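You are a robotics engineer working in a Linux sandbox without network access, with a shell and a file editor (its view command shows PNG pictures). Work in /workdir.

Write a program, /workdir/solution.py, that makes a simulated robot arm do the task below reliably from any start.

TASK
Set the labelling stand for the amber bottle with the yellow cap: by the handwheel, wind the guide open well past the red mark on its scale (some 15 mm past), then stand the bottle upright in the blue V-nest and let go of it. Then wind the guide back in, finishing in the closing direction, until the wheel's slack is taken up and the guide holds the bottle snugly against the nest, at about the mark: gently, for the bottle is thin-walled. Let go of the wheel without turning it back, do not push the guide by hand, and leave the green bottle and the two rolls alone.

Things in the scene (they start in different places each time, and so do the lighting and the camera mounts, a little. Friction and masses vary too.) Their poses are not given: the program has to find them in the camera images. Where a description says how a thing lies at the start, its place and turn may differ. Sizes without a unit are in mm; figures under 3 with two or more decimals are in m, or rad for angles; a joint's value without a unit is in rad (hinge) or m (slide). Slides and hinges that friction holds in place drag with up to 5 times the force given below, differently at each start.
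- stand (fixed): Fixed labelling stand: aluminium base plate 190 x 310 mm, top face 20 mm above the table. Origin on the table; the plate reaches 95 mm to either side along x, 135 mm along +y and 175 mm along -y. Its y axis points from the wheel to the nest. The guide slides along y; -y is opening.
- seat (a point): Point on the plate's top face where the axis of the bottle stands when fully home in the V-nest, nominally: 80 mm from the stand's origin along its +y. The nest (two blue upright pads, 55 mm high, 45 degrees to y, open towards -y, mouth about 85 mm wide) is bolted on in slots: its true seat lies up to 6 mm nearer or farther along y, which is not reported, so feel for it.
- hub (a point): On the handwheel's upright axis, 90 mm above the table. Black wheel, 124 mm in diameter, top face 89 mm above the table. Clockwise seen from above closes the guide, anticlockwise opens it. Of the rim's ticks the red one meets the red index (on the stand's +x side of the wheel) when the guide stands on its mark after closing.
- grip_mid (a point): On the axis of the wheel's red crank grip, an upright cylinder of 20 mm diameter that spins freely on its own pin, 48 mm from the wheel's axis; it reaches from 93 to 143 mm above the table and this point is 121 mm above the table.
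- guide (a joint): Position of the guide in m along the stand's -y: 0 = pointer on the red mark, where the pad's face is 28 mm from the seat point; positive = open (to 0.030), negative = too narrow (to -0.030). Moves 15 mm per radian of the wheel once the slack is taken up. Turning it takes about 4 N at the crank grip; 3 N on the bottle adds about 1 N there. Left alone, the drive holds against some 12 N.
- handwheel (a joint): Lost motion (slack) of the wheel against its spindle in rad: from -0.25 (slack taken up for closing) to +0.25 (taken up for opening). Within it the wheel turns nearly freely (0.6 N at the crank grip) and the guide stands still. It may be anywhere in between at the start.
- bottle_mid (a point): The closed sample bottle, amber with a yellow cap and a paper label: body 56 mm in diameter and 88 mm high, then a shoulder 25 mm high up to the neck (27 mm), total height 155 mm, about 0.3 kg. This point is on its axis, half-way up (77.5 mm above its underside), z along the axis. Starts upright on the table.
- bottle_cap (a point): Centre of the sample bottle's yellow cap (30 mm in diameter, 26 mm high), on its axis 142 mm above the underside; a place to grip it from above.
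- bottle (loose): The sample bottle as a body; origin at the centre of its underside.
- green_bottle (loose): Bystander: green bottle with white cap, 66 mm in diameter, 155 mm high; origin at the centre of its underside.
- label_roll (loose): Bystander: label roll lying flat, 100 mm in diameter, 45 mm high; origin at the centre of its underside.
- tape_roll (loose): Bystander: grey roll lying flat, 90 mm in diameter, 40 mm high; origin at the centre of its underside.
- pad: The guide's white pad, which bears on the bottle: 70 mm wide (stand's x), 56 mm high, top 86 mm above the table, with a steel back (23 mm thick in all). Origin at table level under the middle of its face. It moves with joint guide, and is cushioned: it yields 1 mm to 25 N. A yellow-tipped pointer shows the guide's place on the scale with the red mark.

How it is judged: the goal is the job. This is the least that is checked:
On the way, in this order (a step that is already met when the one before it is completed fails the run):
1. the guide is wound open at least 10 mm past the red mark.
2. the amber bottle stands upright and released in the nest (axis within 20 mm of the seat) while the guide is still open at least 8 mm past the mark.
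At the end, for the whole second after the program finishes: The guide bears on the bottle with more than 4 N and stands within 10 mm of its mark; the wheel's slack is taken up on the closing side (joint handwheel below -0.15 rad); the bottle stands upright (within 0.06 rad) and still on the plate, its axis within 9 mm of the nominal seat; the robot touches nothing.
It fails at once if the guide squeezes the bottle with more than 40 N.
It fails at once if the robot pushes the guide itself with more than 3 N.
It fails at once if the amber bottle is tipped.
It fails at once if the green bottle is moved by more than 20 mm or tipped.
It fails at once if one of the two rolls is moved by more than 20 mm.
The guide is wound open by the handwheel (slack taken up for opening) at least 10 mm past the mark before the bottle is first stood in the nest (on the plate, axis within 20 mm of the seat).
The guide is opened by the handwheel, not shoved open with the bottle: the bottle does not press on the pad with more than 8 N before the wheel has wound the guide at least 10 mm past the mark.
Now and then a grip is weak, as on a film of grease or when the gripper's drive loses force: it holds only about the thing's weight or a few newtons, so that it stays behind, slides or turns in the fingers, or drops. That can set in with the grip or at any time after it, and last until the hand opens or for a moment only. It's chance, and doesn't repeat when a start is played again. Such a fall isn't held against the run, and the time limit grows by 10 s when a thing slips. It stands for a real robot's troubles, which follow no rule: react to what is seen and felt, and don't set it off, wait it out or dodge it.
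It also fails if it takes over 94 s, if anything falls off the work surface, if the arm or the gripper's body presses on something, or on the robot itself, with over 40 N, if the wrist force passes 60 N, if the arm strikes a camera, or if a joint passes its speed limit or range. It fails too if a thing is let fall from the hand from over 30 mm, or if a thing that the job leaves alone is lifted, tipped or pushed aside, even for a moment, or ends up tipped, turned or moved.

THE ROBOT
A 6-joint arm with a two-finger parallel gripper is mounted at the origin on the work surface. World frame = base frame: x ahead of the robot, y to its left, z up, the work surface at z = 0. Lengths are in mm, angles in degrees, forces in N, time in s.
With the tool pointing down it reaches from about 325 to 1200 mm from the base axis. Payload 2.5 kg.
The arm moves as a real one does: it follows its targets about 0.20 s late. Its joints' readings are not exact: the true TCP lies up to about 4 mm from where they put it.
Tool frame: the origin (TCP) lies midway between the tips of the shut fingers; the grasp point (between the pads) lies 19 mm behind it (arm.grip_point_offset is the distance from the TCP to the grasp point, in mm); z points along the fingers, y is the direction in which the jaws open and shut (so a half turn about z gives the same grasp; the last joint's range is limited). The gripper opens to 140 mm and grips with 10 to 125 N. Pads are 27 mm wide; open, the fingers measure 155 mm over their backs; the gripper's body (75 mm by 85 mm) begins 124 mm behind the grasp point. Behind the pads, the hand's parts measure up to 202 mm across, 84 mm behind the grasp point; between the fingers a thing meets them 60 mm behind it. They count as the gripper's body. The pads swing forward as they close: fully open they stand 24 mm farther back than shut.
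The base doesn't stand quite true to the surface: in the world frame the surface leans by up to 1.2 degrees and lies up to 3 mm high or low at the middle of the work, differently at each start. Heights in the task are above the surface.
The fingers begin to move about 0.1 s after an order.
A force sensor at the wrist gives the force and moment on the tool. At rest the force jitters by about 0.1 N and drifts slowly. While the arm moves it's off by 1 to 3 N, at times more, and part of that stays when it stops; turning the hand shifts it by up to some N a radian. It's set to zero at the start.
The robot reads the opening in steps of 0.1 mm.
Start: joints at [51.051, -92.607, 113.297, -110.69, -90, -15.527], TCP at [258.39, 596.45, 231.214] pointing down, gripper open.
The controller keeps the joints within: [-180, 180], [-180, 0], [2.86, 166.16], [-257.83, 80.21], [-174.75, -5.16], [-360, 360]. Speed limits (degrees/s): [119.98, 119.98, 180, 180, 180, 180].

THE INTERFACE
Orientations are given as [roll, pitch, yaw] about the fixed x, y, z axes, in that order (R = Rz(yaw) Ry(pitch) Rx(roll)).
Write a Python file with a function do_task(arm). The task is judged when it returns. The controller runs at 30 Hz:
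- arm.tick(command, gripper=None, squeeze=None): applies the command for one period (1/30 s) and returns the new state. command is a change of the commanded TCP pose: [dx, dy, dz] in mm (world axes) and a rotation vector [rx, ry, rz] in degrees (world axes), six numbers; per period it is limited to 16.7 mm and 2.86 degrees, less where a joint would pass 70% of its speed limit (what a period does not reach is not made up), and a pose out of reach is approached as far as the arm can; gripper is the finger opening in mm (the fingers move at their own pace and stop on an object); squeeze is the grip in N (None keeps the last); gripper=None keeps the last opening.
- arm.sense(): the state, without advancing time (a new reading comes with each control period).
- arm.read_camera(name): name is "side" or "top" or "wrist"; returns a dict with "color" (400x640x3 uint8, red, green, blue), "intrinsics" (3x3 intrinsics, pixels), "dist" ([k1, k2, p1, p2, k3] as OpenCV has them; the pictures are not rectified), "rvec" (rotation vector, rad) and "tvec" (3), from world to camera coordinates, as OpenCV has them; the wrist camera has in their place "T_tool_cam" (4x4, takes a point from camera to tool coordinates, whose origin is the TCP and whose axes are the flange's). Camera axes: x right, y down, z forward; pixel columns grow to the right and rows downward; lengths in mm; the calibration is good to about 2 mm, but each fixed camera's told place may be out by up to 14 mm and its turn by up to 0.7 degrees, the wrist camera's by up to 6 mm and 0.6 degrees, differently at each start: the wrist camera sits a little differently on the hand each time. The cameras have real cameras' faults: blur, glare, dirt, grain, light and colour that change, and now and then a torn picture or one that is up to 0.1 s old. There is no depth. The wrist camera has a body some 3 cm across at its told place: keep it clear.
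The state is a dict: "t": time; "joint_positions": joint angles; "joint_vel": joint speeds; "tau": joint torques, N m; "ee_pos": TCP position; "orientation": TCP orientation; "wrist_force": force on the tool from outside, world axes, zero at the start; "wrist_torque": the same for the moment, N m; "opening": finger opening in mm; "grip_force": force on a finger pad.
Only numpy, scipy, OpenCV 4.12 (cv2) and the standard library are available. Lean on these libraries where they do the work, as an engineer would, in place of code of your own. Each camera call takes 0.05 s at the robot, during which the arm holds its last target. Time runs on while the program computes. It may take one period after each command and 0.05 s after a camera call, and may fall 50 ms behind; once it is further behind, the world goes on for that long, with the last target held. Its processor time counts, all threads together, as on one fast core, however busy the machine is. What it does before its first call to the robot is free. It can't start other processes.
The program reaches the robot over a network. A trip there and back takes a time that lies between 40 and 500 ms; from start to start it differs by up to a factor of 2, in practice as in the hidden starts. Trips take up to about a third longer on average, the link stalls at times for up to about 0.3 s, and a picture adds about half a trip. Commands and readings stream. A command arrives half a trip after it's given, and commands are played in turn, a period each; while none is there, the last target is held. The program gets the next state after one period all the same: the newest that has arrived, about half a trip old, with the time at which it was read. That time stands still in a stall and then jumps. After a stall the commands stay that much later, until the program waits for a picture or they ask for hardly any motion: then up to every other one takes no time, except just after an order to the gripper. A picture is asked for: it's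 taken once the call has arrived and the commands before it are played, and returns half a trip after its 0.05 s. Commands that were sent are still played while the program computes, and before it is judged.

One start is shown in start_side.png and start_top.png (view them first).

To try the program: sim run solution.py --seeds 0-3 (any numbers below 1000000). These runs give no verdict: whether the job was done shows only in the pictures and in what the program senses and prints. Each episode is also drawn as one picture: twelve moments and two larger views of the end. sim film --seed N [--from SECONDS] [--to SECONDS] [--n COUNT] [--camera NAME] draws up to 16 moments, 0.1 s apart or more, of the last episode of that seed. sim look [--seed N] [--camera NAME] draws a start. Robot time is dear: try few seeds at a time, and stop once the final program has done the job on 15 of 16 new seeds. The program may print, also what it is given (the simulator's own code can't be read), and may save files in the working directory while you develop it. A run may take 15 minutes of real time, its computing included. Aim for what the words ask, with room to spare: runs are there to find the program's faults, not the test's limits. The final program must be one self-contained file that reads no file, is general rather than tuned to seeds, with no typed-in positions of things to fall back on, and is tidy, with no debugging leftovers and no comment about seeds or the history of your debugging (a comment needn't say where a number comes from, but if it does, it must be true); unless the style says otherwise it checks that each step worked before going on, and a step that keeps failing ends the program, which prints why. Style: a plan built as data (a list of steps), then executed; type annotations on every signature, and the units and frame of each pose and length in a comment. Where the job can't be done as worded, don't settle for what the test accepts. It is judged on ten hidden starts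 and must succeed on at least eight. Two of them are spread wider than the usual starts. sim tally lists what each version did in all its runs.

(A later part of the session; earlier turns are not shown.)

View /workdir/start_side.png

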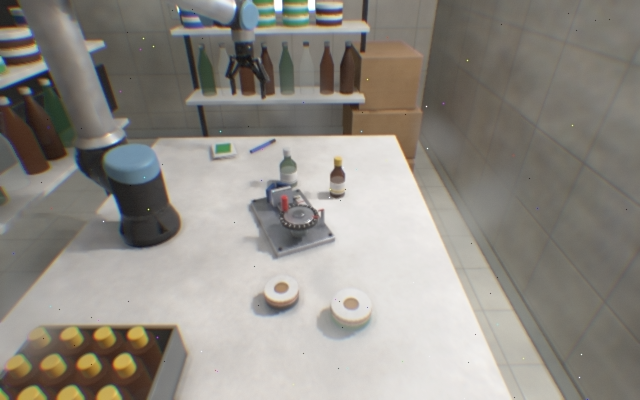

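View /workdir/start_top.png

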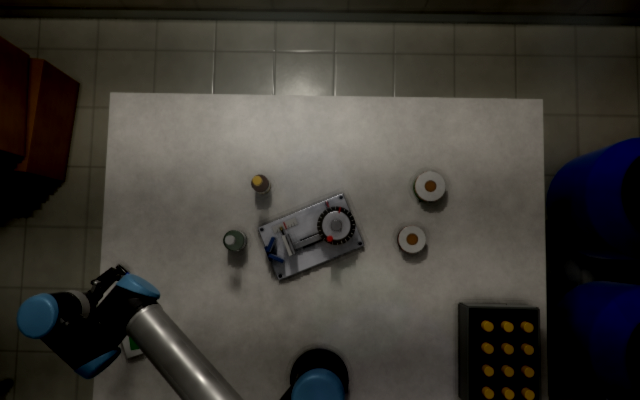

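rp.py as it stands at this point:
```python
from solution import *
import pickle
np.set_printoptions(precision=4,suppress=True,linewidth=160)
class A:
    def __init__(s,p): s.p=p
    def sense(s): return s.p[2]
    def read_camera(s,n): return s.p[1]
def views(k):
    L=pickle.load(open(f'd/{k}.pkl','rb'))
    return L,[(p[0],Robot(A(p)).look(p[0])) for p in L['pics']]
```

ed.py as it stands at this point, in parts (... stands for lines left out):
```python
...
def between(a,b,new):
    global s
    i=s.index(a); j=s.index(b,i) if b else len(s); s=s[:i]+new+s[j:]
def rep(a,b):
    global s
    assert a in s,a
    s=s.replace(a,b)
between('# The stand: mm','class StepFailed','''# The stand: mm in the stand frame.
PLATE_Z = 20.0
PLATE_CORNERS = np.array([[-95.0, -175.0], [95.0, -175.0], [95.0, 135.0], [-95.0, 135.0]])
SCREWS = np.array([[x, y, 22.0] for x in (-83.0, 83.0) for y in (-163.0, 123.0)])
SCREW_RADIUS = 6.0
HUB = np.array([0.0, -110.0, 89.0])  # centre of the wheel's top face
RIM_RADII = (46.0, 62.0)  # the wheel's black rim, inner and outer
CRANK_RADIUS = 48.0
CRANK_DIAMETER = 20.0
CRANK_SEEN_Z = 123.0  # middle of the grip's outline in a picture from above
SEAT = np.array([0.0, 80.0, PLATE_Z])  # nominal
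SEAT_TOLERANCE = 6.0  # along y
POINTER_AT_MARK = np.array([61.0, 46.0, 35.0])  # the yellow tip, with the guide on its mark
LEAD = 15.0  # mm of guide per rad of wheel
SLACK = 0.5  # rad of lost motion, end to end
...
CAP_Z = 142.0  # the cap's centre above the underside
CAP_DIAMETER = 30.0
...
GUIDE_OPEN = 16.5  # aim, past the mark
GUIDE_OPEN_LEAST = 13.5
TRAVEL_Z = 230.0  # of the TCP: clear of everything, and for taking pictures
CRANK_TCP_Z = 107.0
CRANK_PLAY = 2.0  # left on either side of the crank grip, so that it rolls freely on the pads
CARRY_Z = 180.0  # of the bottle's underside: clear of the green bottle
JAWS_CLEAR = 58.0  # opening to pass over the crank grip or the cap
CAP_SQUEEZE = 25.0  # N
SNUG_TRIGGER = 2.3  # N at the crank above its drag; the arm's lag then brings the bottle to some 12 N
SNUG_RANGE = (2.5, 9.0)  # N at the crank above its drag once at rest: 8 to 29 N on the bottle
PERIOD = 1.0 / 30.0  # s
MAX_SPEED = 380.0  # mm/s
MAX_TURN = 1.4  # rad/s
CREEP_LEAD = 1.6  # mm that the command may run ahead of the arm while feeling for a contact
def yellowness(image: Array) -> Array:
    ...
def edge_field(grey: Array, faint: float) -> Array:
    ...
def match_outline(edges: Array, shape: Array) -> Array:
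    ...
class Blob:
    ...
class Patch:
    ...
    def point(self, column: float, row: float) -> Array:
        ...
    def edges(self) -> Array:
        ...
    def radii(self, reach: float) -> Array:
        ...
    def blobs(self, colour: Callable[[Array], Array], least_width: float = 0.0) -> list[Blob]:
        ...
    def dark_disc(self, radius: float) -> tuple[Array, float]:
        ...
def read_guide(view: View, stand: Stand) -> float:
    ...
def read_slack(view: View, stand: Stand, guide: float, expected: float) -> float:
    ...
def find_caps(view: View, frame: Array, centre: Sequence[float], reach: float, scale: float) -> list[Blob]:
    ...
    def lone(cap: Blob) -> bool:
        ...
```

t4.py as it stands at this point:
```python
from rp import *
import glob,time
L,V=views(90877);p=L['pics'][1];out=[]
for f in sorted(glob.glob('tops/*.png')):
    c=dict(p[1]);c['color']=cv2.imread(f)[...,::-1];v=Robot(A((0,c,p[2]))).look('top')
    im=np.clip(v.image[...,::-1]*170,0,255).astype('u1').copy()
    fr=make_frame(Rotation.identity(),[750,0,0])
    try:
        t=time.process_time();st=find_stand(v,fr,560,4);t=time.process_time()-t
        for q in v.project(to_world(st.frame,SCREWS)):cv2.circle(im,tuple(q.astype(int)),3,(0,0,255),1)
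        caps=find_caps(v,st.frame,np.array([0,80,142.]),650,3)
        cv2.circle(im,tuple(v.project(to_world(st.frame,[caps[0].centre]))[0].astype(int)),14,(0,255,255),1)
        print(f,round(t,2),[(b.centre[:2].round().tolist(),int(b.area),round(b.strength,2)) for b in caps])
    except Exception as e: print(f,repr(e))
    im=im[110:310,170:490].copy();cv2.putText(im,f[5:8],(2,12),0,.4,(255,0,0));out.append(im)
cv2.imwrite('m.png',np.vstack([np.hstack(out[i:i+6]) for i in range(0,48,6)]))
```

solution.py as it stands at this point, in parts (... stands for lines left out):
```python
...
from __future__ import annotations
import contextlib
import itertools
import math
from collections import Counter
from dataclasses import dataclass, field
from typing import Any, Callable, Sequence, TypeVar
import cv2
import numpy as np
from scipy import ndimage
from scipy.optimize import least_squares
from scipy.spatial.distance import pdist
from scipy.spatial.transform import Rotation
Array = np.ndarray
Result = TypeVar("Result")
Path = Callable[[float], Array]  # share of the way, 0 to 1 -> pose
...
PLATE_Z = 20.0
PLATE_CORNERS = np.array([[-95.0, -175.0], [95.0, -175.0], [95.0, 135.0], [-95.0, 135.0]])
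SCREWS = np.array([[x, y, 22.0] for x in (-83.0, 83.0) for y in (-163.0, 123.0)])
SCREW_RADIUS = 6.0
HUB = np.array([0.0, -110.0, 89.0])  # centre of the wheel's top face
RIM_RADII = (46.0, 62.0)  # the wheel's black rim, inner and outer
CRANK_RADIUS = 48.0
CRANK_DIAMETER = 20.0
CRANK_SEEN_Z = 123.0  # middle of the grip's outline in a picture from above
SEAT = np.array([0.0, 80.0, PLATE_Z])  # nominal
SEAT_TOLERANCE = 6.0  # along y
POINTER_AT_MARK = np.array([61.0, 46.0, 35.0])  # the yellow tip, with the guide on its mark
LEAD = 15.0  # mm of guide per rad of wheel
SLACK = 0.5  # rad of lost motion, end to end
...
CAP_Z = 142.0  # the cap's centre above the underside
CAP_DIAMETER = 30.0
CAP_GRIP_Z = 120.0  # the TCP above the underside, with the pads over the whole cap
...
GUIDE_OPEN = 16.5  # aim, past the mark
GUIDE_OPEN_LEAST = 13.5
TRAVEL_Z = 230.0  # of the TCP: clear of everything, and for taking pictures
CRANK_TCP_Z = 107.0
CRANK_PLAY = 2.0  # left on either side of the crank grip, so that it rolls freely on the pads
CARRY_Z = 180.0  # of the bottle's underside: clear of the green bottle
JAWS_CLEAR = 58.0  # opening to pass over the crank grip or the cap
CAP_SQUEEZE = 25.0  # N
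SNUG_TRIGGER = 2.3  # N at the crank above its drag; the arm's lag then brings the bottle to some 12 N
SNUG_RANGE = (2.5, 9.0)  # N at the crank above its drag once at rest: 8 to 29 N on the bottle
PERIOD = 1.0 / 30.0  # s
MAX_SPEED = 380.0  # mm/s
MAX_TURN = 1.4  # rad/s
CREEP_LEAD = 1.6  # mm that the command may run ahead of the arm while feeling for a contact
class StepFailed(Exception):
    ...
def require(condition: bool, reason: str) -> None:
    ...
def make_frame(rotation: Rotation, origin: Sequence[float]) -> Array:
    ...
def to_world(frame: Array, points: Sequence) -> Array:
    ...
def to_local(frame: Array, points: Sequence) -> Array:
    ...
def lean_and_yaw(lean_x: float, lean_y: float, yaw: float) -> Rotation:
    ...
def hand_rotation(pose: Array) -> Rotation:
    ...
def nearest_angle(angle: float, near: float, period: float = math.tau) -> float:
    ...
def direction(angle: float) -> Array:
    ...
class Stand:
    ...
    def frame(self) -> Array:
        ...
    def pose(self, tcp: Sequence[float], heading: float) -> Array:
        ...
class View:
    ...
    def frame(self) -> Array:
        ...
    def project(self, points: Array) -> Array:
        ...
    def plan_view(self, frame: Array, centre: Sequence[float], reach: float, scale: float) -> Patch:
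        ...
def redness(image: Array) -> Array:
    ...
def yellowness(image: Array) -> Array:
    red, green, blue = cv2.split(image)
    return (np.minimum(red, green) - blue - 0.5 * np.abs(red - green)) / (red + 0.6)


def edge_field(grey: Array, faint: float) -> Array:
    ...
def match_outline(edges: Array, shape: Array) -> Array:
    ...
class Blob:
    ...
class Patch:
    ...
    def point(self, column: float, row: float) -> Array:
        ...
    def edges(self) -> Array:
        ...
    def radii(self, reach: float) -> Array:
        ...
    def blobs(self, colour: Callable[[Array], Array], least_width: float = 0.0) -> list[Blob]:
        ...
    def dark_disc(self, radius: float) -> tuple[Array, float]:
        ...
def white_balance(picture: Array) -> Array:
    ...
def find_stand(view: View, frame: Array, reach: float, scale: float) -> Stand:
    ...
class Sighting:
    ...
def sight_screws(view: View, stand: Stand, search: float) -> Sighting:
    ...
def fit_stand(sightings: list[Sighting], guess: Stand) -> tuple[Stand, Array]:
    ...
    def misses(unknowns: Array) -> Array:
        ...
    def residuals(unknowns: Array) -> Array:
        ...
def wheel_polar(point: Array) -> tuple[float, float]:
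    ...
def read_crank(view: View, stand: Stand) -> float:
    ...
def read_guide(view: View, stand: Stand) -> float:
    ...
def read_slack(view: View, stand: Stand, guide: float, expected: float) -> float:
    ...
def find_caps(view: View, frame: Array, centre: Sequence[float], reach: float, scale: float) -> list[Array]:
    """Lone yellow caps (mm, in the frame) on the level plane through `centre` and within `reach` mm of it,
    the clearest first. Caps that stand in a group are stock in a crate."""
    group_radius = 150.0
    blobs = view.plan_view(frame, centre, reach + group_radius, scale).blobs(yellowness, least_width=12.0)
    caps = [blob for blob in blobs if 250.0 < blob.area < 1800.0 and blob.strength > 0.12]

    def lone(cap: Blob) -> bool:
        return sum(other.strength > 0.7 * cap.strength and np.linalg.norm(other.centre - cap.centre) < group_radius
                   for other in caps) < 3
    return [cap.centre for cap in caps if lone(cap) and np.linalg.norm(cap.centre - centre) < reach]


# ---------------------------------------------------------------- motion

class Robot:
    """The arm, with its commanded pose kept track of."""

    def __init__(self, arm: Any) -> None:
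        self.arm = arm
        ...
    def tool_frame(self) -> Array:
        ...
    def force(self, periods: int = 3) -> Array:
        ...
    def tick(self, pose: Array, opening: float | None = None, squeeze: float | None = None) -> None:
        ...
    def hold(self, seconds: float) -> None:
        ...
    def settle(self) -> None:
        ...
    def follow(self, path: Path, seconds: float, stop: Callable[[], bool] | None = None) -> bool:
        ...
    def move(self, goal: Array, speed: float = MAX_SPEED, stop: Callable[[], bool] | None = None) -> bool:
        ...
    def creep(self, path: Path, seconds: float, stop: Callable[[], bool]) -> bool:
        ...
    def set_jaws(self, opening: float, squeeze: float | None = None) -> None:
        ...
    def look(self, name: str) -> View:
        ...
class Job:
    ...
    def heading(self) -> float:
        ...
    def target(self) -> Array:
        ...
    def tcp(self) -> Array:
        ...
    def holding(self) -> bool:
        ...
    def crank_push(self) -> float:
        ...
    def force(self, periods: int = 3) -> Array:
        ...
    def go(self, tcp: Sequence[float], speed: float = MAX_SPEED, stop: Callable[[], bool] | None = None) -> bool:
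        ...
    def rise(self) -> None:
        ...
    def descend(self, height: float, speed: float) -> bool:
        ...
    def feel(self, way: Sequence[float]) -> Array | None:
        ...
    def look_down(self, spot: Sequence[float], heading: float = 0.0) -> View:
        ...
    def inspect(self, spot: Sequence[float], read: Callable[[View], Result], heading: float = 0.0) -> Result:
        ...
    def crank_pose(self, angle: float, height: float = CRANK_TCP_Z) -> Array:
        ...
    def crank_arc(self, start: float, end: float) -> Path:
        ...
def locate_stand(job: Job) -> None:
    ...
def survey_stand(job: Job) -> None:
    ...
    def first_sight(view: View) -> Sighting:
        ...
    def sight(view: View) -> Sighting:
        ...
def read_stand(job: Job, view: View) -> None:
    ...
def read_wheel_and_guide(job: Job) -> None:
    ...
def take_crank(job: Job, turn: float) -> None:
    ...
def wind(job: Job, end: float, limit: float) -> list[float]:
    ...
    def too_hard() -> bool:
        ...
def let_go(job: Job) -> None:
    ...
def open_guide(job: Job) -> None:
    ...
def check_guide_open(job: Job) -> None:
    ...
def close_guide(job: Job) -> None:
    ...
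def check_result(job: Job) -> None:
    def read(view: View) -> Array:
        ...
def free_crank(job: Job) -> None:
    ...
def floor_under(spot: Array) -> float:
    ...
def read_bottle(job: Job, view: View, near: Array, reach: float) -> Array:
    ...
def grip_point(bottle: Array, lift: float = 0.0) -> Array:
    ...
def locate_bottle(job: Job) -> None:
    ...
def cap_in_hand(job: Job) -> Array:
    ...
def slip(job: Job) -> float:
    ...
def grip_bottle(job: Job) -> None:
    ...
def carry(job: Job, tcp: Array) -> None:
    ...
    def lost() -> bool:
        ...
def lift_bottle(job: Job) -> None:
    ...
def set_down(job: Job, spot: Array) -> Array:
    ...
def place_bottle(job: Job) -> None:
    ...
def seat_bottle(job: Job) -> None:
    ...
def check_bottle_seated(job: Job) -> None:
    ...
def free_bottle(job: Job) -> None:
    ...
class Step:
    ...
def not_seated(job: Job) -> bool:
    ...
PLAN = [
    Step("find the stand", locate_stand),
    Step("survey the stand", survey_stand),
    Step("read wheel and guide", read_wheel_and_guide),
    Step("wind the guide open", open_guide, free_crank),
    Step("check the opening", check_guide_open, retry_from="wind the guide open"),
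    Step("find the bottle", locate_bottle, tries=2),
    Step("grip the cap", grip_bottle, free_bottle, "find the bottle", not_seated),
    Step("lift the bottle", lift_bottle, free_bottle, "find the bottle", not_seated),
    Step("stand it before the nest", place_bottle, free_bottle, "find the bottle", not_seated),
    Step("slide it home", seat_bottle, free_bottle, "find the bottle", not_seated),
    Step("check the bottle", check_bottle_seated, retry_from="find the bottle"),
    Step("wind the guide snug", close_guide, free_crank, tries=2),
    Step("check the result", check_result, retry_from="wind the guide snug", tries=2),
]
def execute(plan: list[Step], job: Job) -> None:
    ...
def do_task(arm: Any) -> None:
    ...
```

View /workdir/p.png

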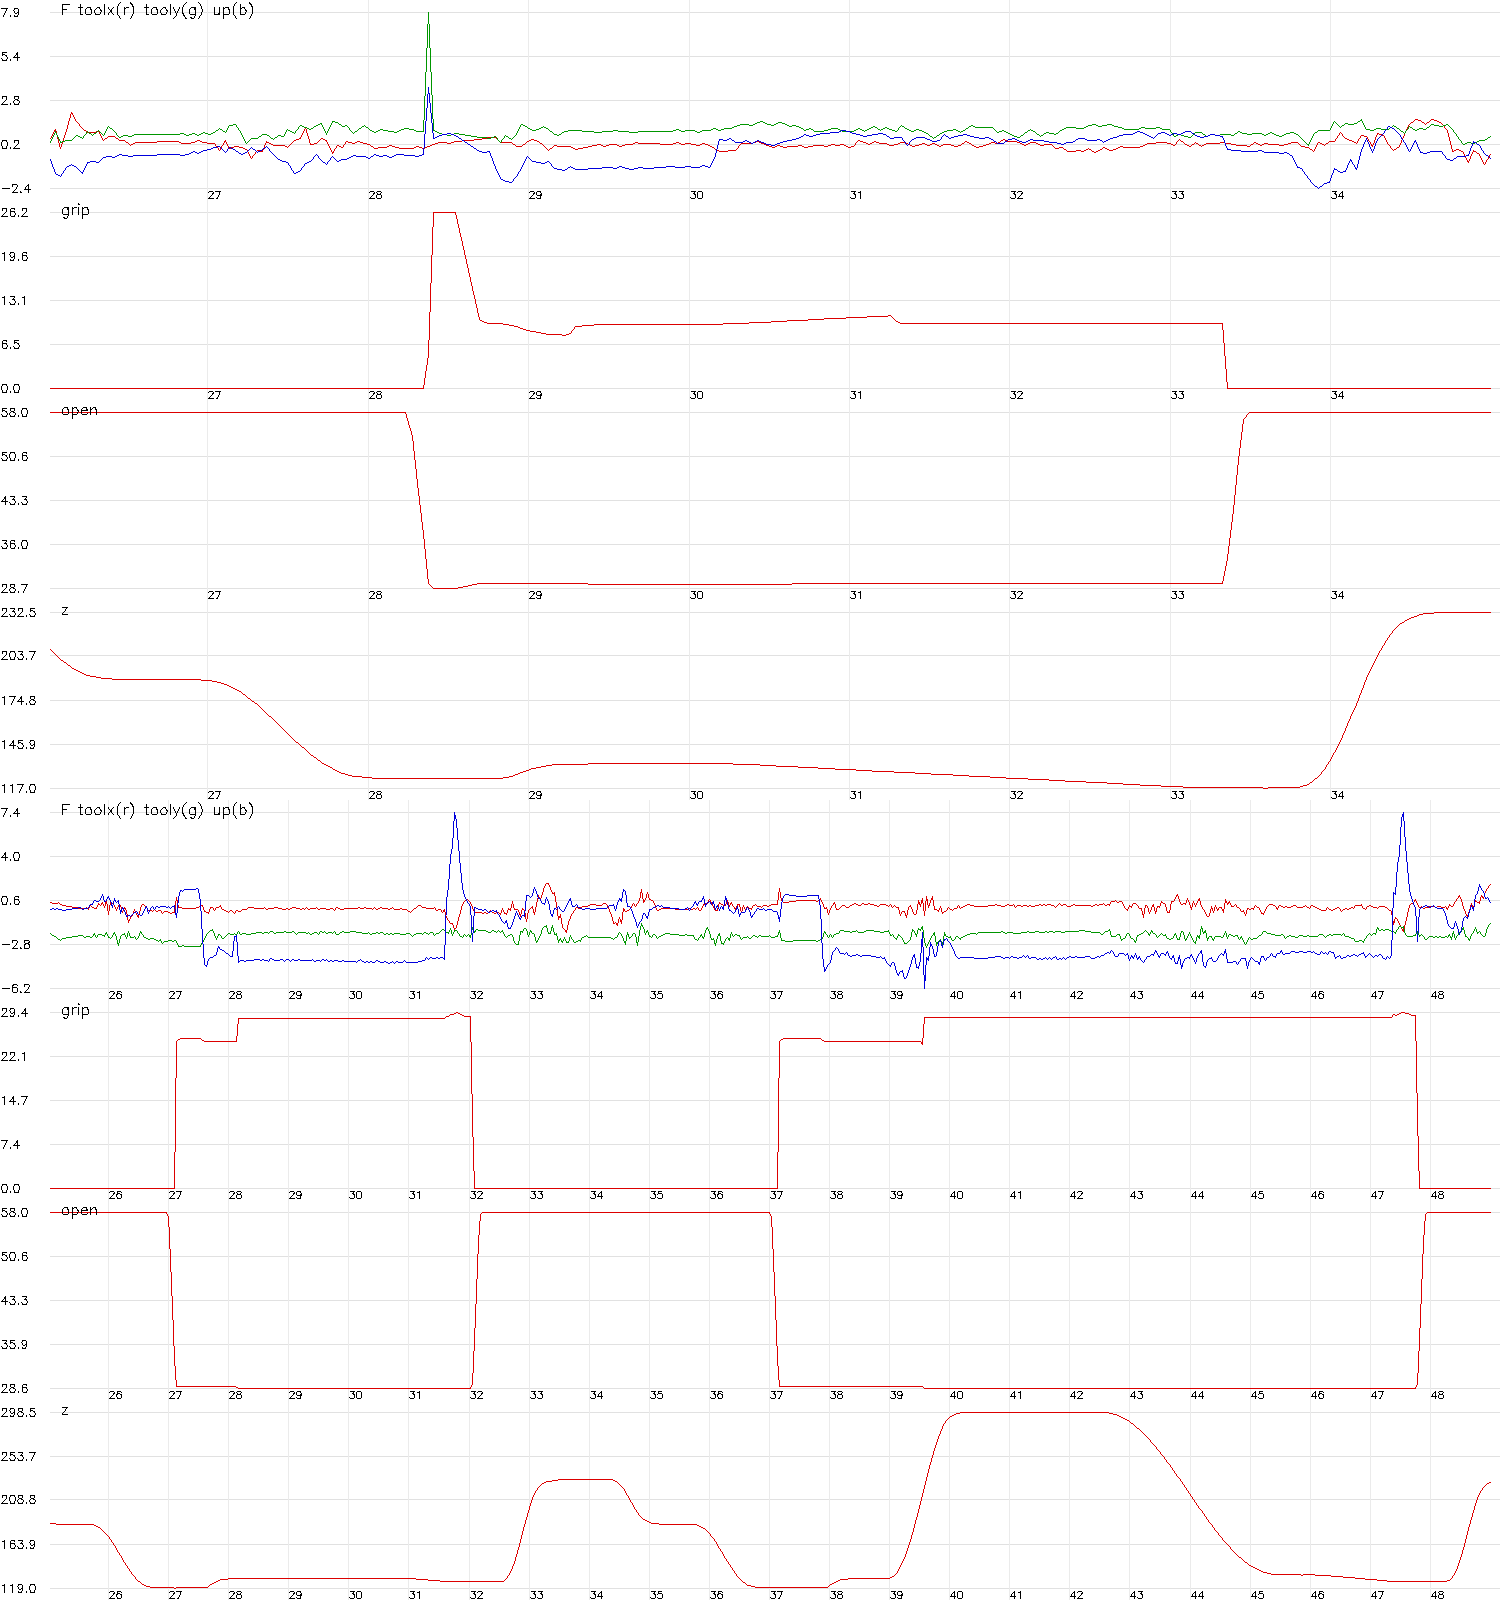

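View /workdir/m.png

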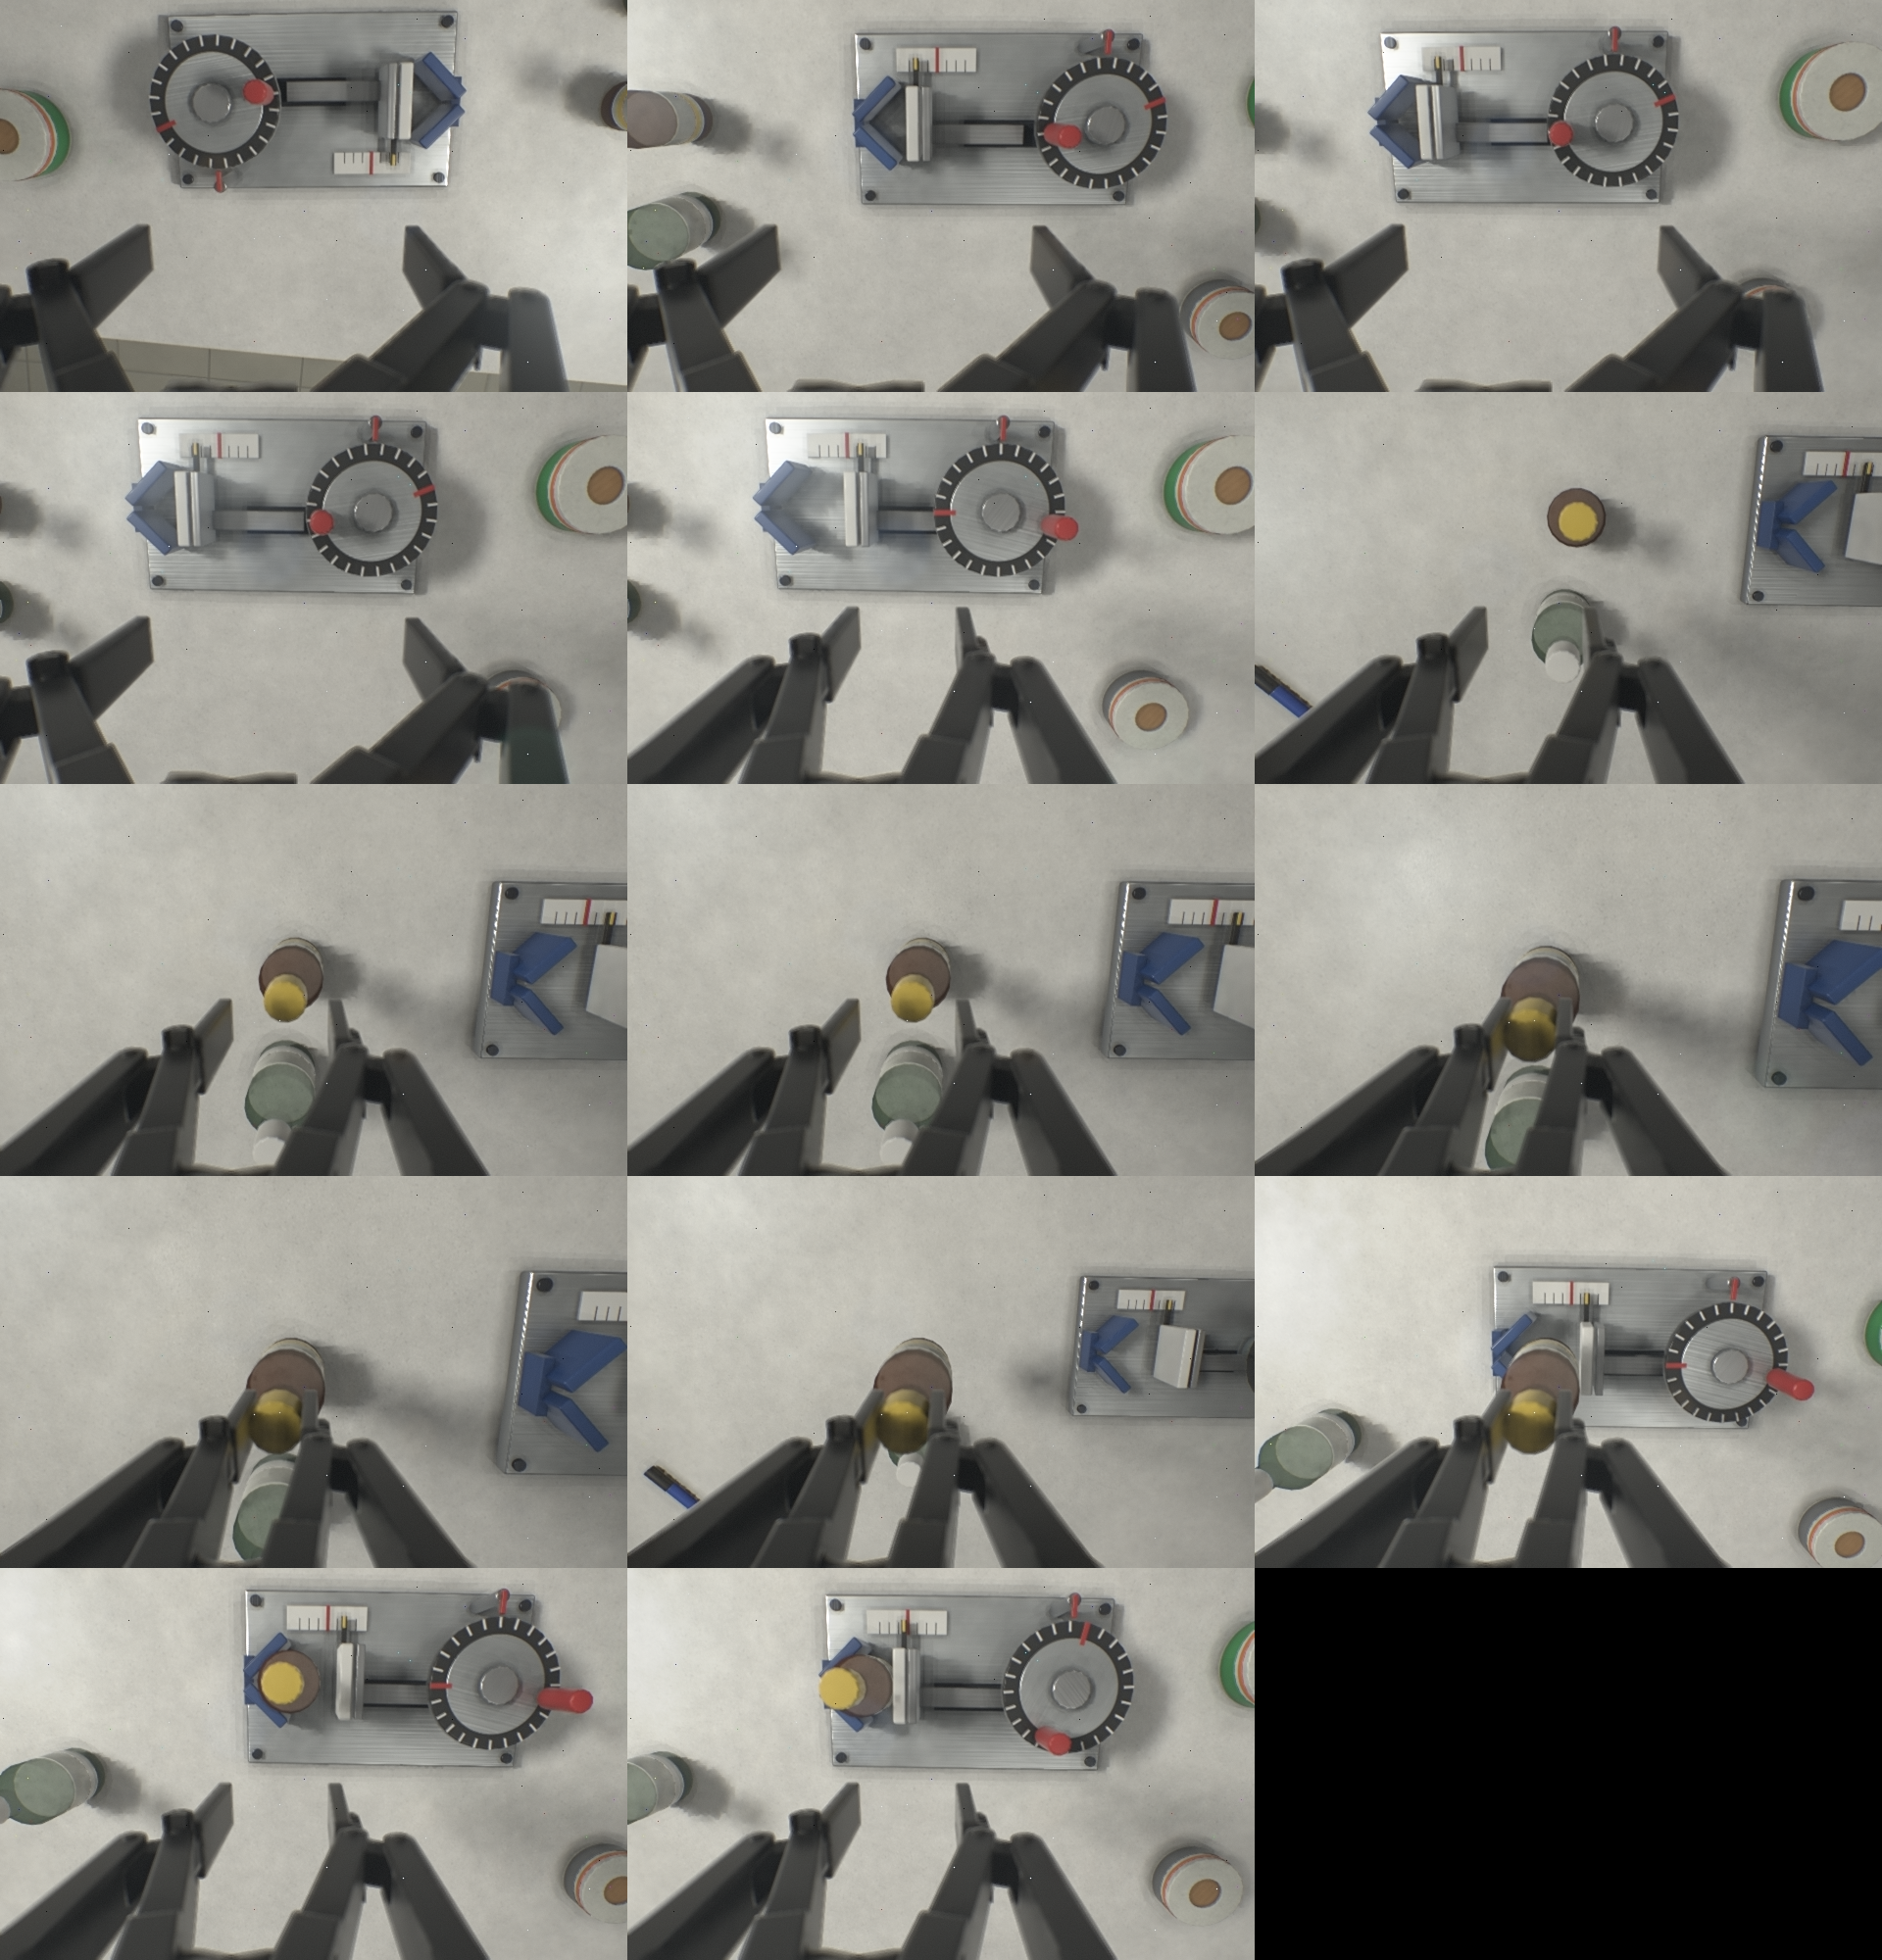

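```bash
cd /workdir; cat > ed3.py <<'E'
exec(open('ed.py').read().split("between('# The stand")[0])
rep('''0.5 * np.abs(red - green)) / (red + 0.6)
''','''0.5 * np.abs(red - green)) / (red + 0.3)


def greenness(image: Array) -> Array:
    red, green, blue = cv2.split(image)
    return 3.0 * (green - 0.7 * red - 0.3 * blue) / (green + 0.3)
''')
rep('blob.strength > 0.12]','blob.strength > 0.18]')
rep('''# ---------------------------------------------------------------- motion''','''def find_white_caps(view: View, stand: Stand) -> list[Array]:
    """The likeliest places (mm, stand frame) of a light cap on a dark bottle off the plate, best first."""
    patch = view.plan_view(stand.frame, [*SEAT[:2], CAP_Z], 620.0, 3.0)
    light = np.log(patch.image.min(axis=2) + 0.15)
    radius = patch.radii(27.0)
    collar = cv2.dilate(cv2.GaussianBlur(light, (0, 0), 1.0), ((radius > 21.0) & (radius < 26.0)).astype(np.uint8))
    mean_collar = cv2.filter2D(light, -1, ((radius > 19.0) & (radius < 28.0)) / np.sum((radius > 19.0) & (radius < 28.0)))
    score = cv2.erode(light, (radius < 8.0).astype(np.uint8)) - mean_collar
    rows, columns = np.nonzero((score == cv2.dilate(score, np.ones((15, 15), np.uint8))) & (score > 0.1))
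    peaks = sorted(zip(score[rows, columns], columns, rows), reverse=True)
    spots = [patch.point(column, row) for _, column, row in peaks]
    print([round(float(s), 2) for s, c, r in peaks if plate_distance(patch.point(c, r)) > 25][:4])
    return [spot for spot in spots if plate_distance(spot) > 25.0]


def plate_distance(points: Array) -> Array:
    """Level distance (mm) of points in the stand frame from the plate; 0 over it."""
    level = np.asarray(points)[..., :2]
    return np.linalg.norm(level - np.clip(level, PLATE_CORNERS[0], PLATE_CORNERS[2]), axis=-1)


# ---------------------------------------------------------------- motion''')
open('solution.py','w').write(s)
E
python3 ed3.py
cat > t4.py <<'E'
from rp import *
import glob,time,os
L,V=views(90877);p=L['pics'][1];out=[]
C=pickle.load(open('d/st.pk','rb')) if os.path.exists('d/st.pk') else {}
for f in sorted(glob.glob('tops/*.png')):
    c=dict(p[1]);c['color']=cv2.imread(f)[...,::-1];v=Robot(A((0,c,p[2]))).look('top')
    im=np.clip(v.image[...,::-1]*170,0,255).astype('u1').copy()
    fr=make_frame(Rotation.identity(),[750,0,0])
    if f not in C: C[f]=find_stand(v,fr,560,4).place
    st=Stand(C[f])
    caps=find_caps(v,st.frame,np.array([0,80,142.]),620,3)
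    cv2.circle(im,tuple(v.project(to_world(st.frame,[caps[0]]))[0].astype(int)),14,(0,255,255),1)
    G=find_white_caps(v,st)
    for g,col in zip(G,[(0,255,0),(255,0,0)]):cv2.circle(im,tuple(v.project(to_world(st.frame,[g]))[0].astype(int)),14,col,1)
    print(f,len(caps),[g[:2].round().tolist() for g in G[:3]])
    im=im[110:310,170:490].copy();cv2.putText(im,f[5:8],(2,12),0,.4,(255,0,0));out.append(im)
pickle.dump(C,open('d/st.pk','wb'))
cv2.imwrite('m.png',np.vstack([np.hstack(out[i:i+6]) for i in range(0,48,6)]))
E
python3 t4.py | grep -v score| paste - -
cat > t5.py <<'E'
from rp import *
out=[]
for k in (90877,10787,64106,93668,45436,44345):
    L,V=views(k);row=[]
    for p,(n,v) in zip(L['pics'],V):
        if n=='wrist' and abs(p[2]['opening']-30)<4:
            T=Robot(A(p)).tool_frame;pa=v.plan_view(T,[0,0,-22],40,.25)
            y=yellowness(pa.image);prof=y[np.abs(np.arange(len(y))*.25-40)<6].mean(0)
            lab,_=ndimage.label(prof>.4*prof.max());i=np.nonzero(lab==lab[prof.argmax()])[0]*.25-40
            row.append((round(p[2]['t']),float(i[0]),float(i[-1]),round(float(prof.max()),2)))
            out.append(cv2.resize(np.clip(pa.image[...,::-1]*220,0,255).astype('u1'),(200,200)))
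    print(k,row)
while len(out)%8:out.append(out[0]*0)
cv2.imwrite('m2.png',np.vstack([np.hstack(out[i:i+8]) for i in range(0,len(out),8)]))
E
python3 t5.py
```

View /workdir/m.png

View /workdir/m2.png

```text
[1.49, 1.48, 1.29, 1.22]	tops/100.png 1 [[-603.0, 434.0], [-567.0, 428.0], [-621.0, 296.0]]
[2.15, 2.06, 2.03, 2.02]	tops/101.png 1 [[-501.0, -457.0], [-564.0, -457.0], [-567.0, -514.0]]
[1.51, 1.47, 1.27, 1.24]	tops/102.png 1 [[621.0, 644.0], [-105.0, 365.0], [-330.0, 680.0]]
[1.01, 1.0, 0.77, 0.76]	tops/103.png 1 [[-621.0, -541.0], [-537.0, -490.0], [-516.0, 212.0]]
[1.99, 1.55, 1.24, 1.17]	tops/104.png 2 [[-204.0, 227.0], [621.0, -88.0], [-486.0, 590.0]]
[1.26, 1.13, 1.1, 0.97]	tops/105.png 1 [[-300.0, 668.0], [-462.0, 614.0], [-342.0, 701.0]]
[1.29, 1.23, 1.14, 1.13]	tops/106.png 3 [[-441.0, 599.0], [-168.0, -436.0], [-375.0, 626.0]]
[1.4, 1.25, 1.24, 1.22]	tops/107.png 1 [[144.0, 632.0], [63.0, 236.0], [132.0, 671.0]]
[1.47, 1.43, 1.1, 1.03]	tops/108.png 2 [[621.0, 218.0], [-621.0, -103.0], [210.0, -160.0]]
[1.6, 1.49, 1.3, 1.21]	tops/109.png 1 [[-600.0, -367.0], [-537.0, -433.0], [-546.0, -493.0]]
[1.24, 1.11, 1.05, 0.99]	tops/110.png 1 [[-534.0, 533.0], [-144.0, 308.0], [-330.0, 659.0]]
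[2.59, 2.42, 2.3, 2.23]	tops/111.png 3 [[-285.0, -517.0], [-363.0, -475.0], [-225.0, -502.0]]
[1.43, 1.35, 1.31, 1.17]	tops/112.png 1 [[-387.0, 170.0], [252.0, -187.0], [621.0, 209.0]]
[1.42, 1.18, 1.17, 1.14]	tops/113.png 1 [[111.0, 605.0], [-555.0, -352.0], [183.0, 587.0]]
[2.1, 1.59, 1.12, 1.09]	tops/114.png 1 [[-60.0, 374.0], [-621.0, -289.0], [621.0, -541.0]]
[1.33, 1.3, 1.25, 1.25]	tops/115.png 1 [[-483.0, 701.0], [621.0, 395.0], [-477.0, 548.0]]
[0.62, 0.54, 0.51, 0.41]	tops/116.png 1 [[-321.0, 638.0], [-252.0, 662.0], [-609.0, -541.0]]
[1.45, 1.43, 1.26, 1.16]	tops/117.png 1 [[621.0, -439.0], [210.0, 197.0], [27.0, 620.0]]
[0.74, 0.61, 0.45, 0.4]	tops/118.png 1 [[-411.0, 464.0], [-342.0, 497.0], [-447.0, 479.0]]
[1.17, 0.92, 0.84, 0.78]	tops/119.png 1 [[-447.0, 545.0], [-591.0, 551.0], [-510.0, 509.0]]
[1.46, 1.27, 1.27, 1.19]	tops/120.png 2 [[-393.0, -541.0], [-261.0, -511.0], [-195.0, -496.0]]
[1.54, 1.26, 1.23, 1.08]	tops/121.png 1 [[-621.0, 278.0], [-60.0, -250.0], [150.0, 386.0]]
[1.65, 1.54, 1.4, 1.35]	tops/122.png 1 [[-195.0, 296.0], [621.0, 299.0], [-561.0, 494.0]]
[1.55, 1.35, 1.25, 1.18]	tops/123.png 2 [[621.0, -76.0], [-456.0, 554.0], [-30.0, 212.0]]
[1.52, 1.49, 1.42, 1.39]	tops/124.png 1 [[-585.0, -421.0], [621.0, -211.0], [-537.0, -313.0]]
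[0.97, 0.77, 0.7, 0.69]	tops/125.png 1 [[621.0, 395.0], [66.0, -406.0], [-297.0, 539.0]]
[1.43, 1.36, 1.21, 1.19]	tops/126.png 1 [[621.0, -43.0], [-621.0, 317.0], [-78.0, 668.0]]
[1.8, 1.16, 1.07, 0.79]	tops/127.png 1 [[27.0, 374.0], [-294.0, -139.0], [-162.0, -214.0]]
[1.36, 1.05, 1.0, 0.99]	tops/128.png 1 [[-480.0, -541.0], [-588.0, 641.0], [-492.0, 668.0]]
[1.4, 1.34, 1.25, 1.16]	tops/129.png 1 [[231.0, 161.0], [621.0, -319.0], [183.0, 635.0]]
[0.89, 0.82, 0.76, 0.69]	tops/130.png 1 [[-39.0, 683.0], [-141.0, 572.0], [21.0, 701.0]]
[1.26, 1.19, 1.11, 1.02]	tops/131.png 1 [[-594.0, 515.0], [-555.0, 506.0], [-525.0, 497.0]]
[1.25, 1.17, 1.07, 1.06]	tops/132.png 1 [[-294.0, 614.0], [-411.0, 518.0], [-258.0, 599.0]]
[1.34, 1.27, 1.13, 0.97]	tops/133.png 1 [[621.0, -325.0], [480.0, 677.0], [-204.0, 605.0]]
[1.44, 1.3, 1.14, 1.07]	tops/134.png 1 [[-621.0, -541.0], [-96.0, 674.0], [-294.0, 671.0]]
[1.3, 1.1, 1.03, 0.92]	tops/135.png 1 [[-123.0, 701.0], [-369.0, 611.0], [-174.0, 656.0]]
[1.46, 1.18, 1.1, 0.94]	tops/136.png 1 [[-90.0, 701.0], [-621.0, -364.0], [42.0, 254.0]]
[1.11, 1.07, 1.01, 0.95]	tops/137.png 3 [[-306.0, -493.0], [-339.0, -490.0], [-393.0, -484.0]]
[1.32, 1.06, 1.04, 1.02]	tops/138.png 2 [[-387.0, 641.0], [-225.0, 701.0], [-129.0, 701.0]]
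[1.12, 0.9, 0.86, 0.65]	tops/139.png 1 [[-357.0, 203.0], [-621.0, -316.0], [-72.0, -298.0]]
[1.32, 1.23, 0.86, 0.83]	tops/140.png 2 [[-345.0, 578.0], [-486.0, 485.0], [-72.0, 272.0]]
[1.28, 1.28, 1.18, 1.09]	tops/141.png 1 [[-570.0, 467.0], [-603.0, 467.0], [-531.0, 461.0]]
[1.42, 1.14, 1.08, 0.79]	tops/142.png 1 [[-621.0, -97.0], [24.0, 671.0], [144.0, 437.0]]
[1.53, 1.1, 1.0, 0.98]	tops/143.png 1 [[-324.0, 203.0], [-516.0, 524.0], [-114.0, -373.0]]
[1.31, 0.99, 0.89, 0.7]	tops/144.png 2 [[-225.0, 374.0], [-174.0, -139.0], [174.0, -76.0]]
[1.0, 0.87, 0.79, 0.79]	tops/145.png 1 [[435.0, -400.0], [-378.0, 296.0], [621.0, -58.0]]
[1.53, 1.41, 1.32, 1.3]	tops/146.png 1 [[621.0, 569.0], [-426.0, 623.0], [-519.0, 503.0]]
[1.37, 1.24, 0.99, 0.93]	tops/147.png 1 [[-594.0, 491.0], [-570.0, 551.0], [-336.0, 185.0]]
90877 [(27, -21.75, 13.75, 0.27), (31, -21.75, 12.75, 0.3)]
10787 [(26, -20.5, 13.25, 0.28), (30, -20.75, 12.75, 0.33)]
64106 [(29, -19.25, 14.0, 0.26), (30, -19.75, 14.0, 0.27), (32, -19.25, 13.75, 0.28), (35, -20.0, 13.75, 0.27)]
93668 [(29, -18.5, 16.75, 0.25), (29, -14.0, 19.25, 0.25), (30, -13.75, 19.25, 0.25), (39, -18.25, 17.0, 0.25), (40, -18.25, 17.0, 0.25), (42, -18.0, 17.0, 0.25), (44, -18.0, 16.75, 0.24)]
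45436 [(27, -18.5, 14.25, 0.29), (28, -15.75, 16.75, 0.29), (30, -15.75, 17.0, 0.29), (38, -18.0, 16.0, 0.29), (39, -18.0, 16.25, 0.29), (41, -15.0, 15.75, 0.29), (42, -15.0, 15.5, 0.29), (53, -18.0, 16.5, 0.29), (54, -18.0, 16.0, 0.29), (56, -18.0, 15.25, 0.29), (58, -17.75, 15.5, 0.28)]
44345 [(29, -14.75, 19.5, 0.25), (30, -14.5, 19.75, 0.26), (32, -14.5, 17.0, 0.26), (35, -14.25, 17.75, 0.27)]
```

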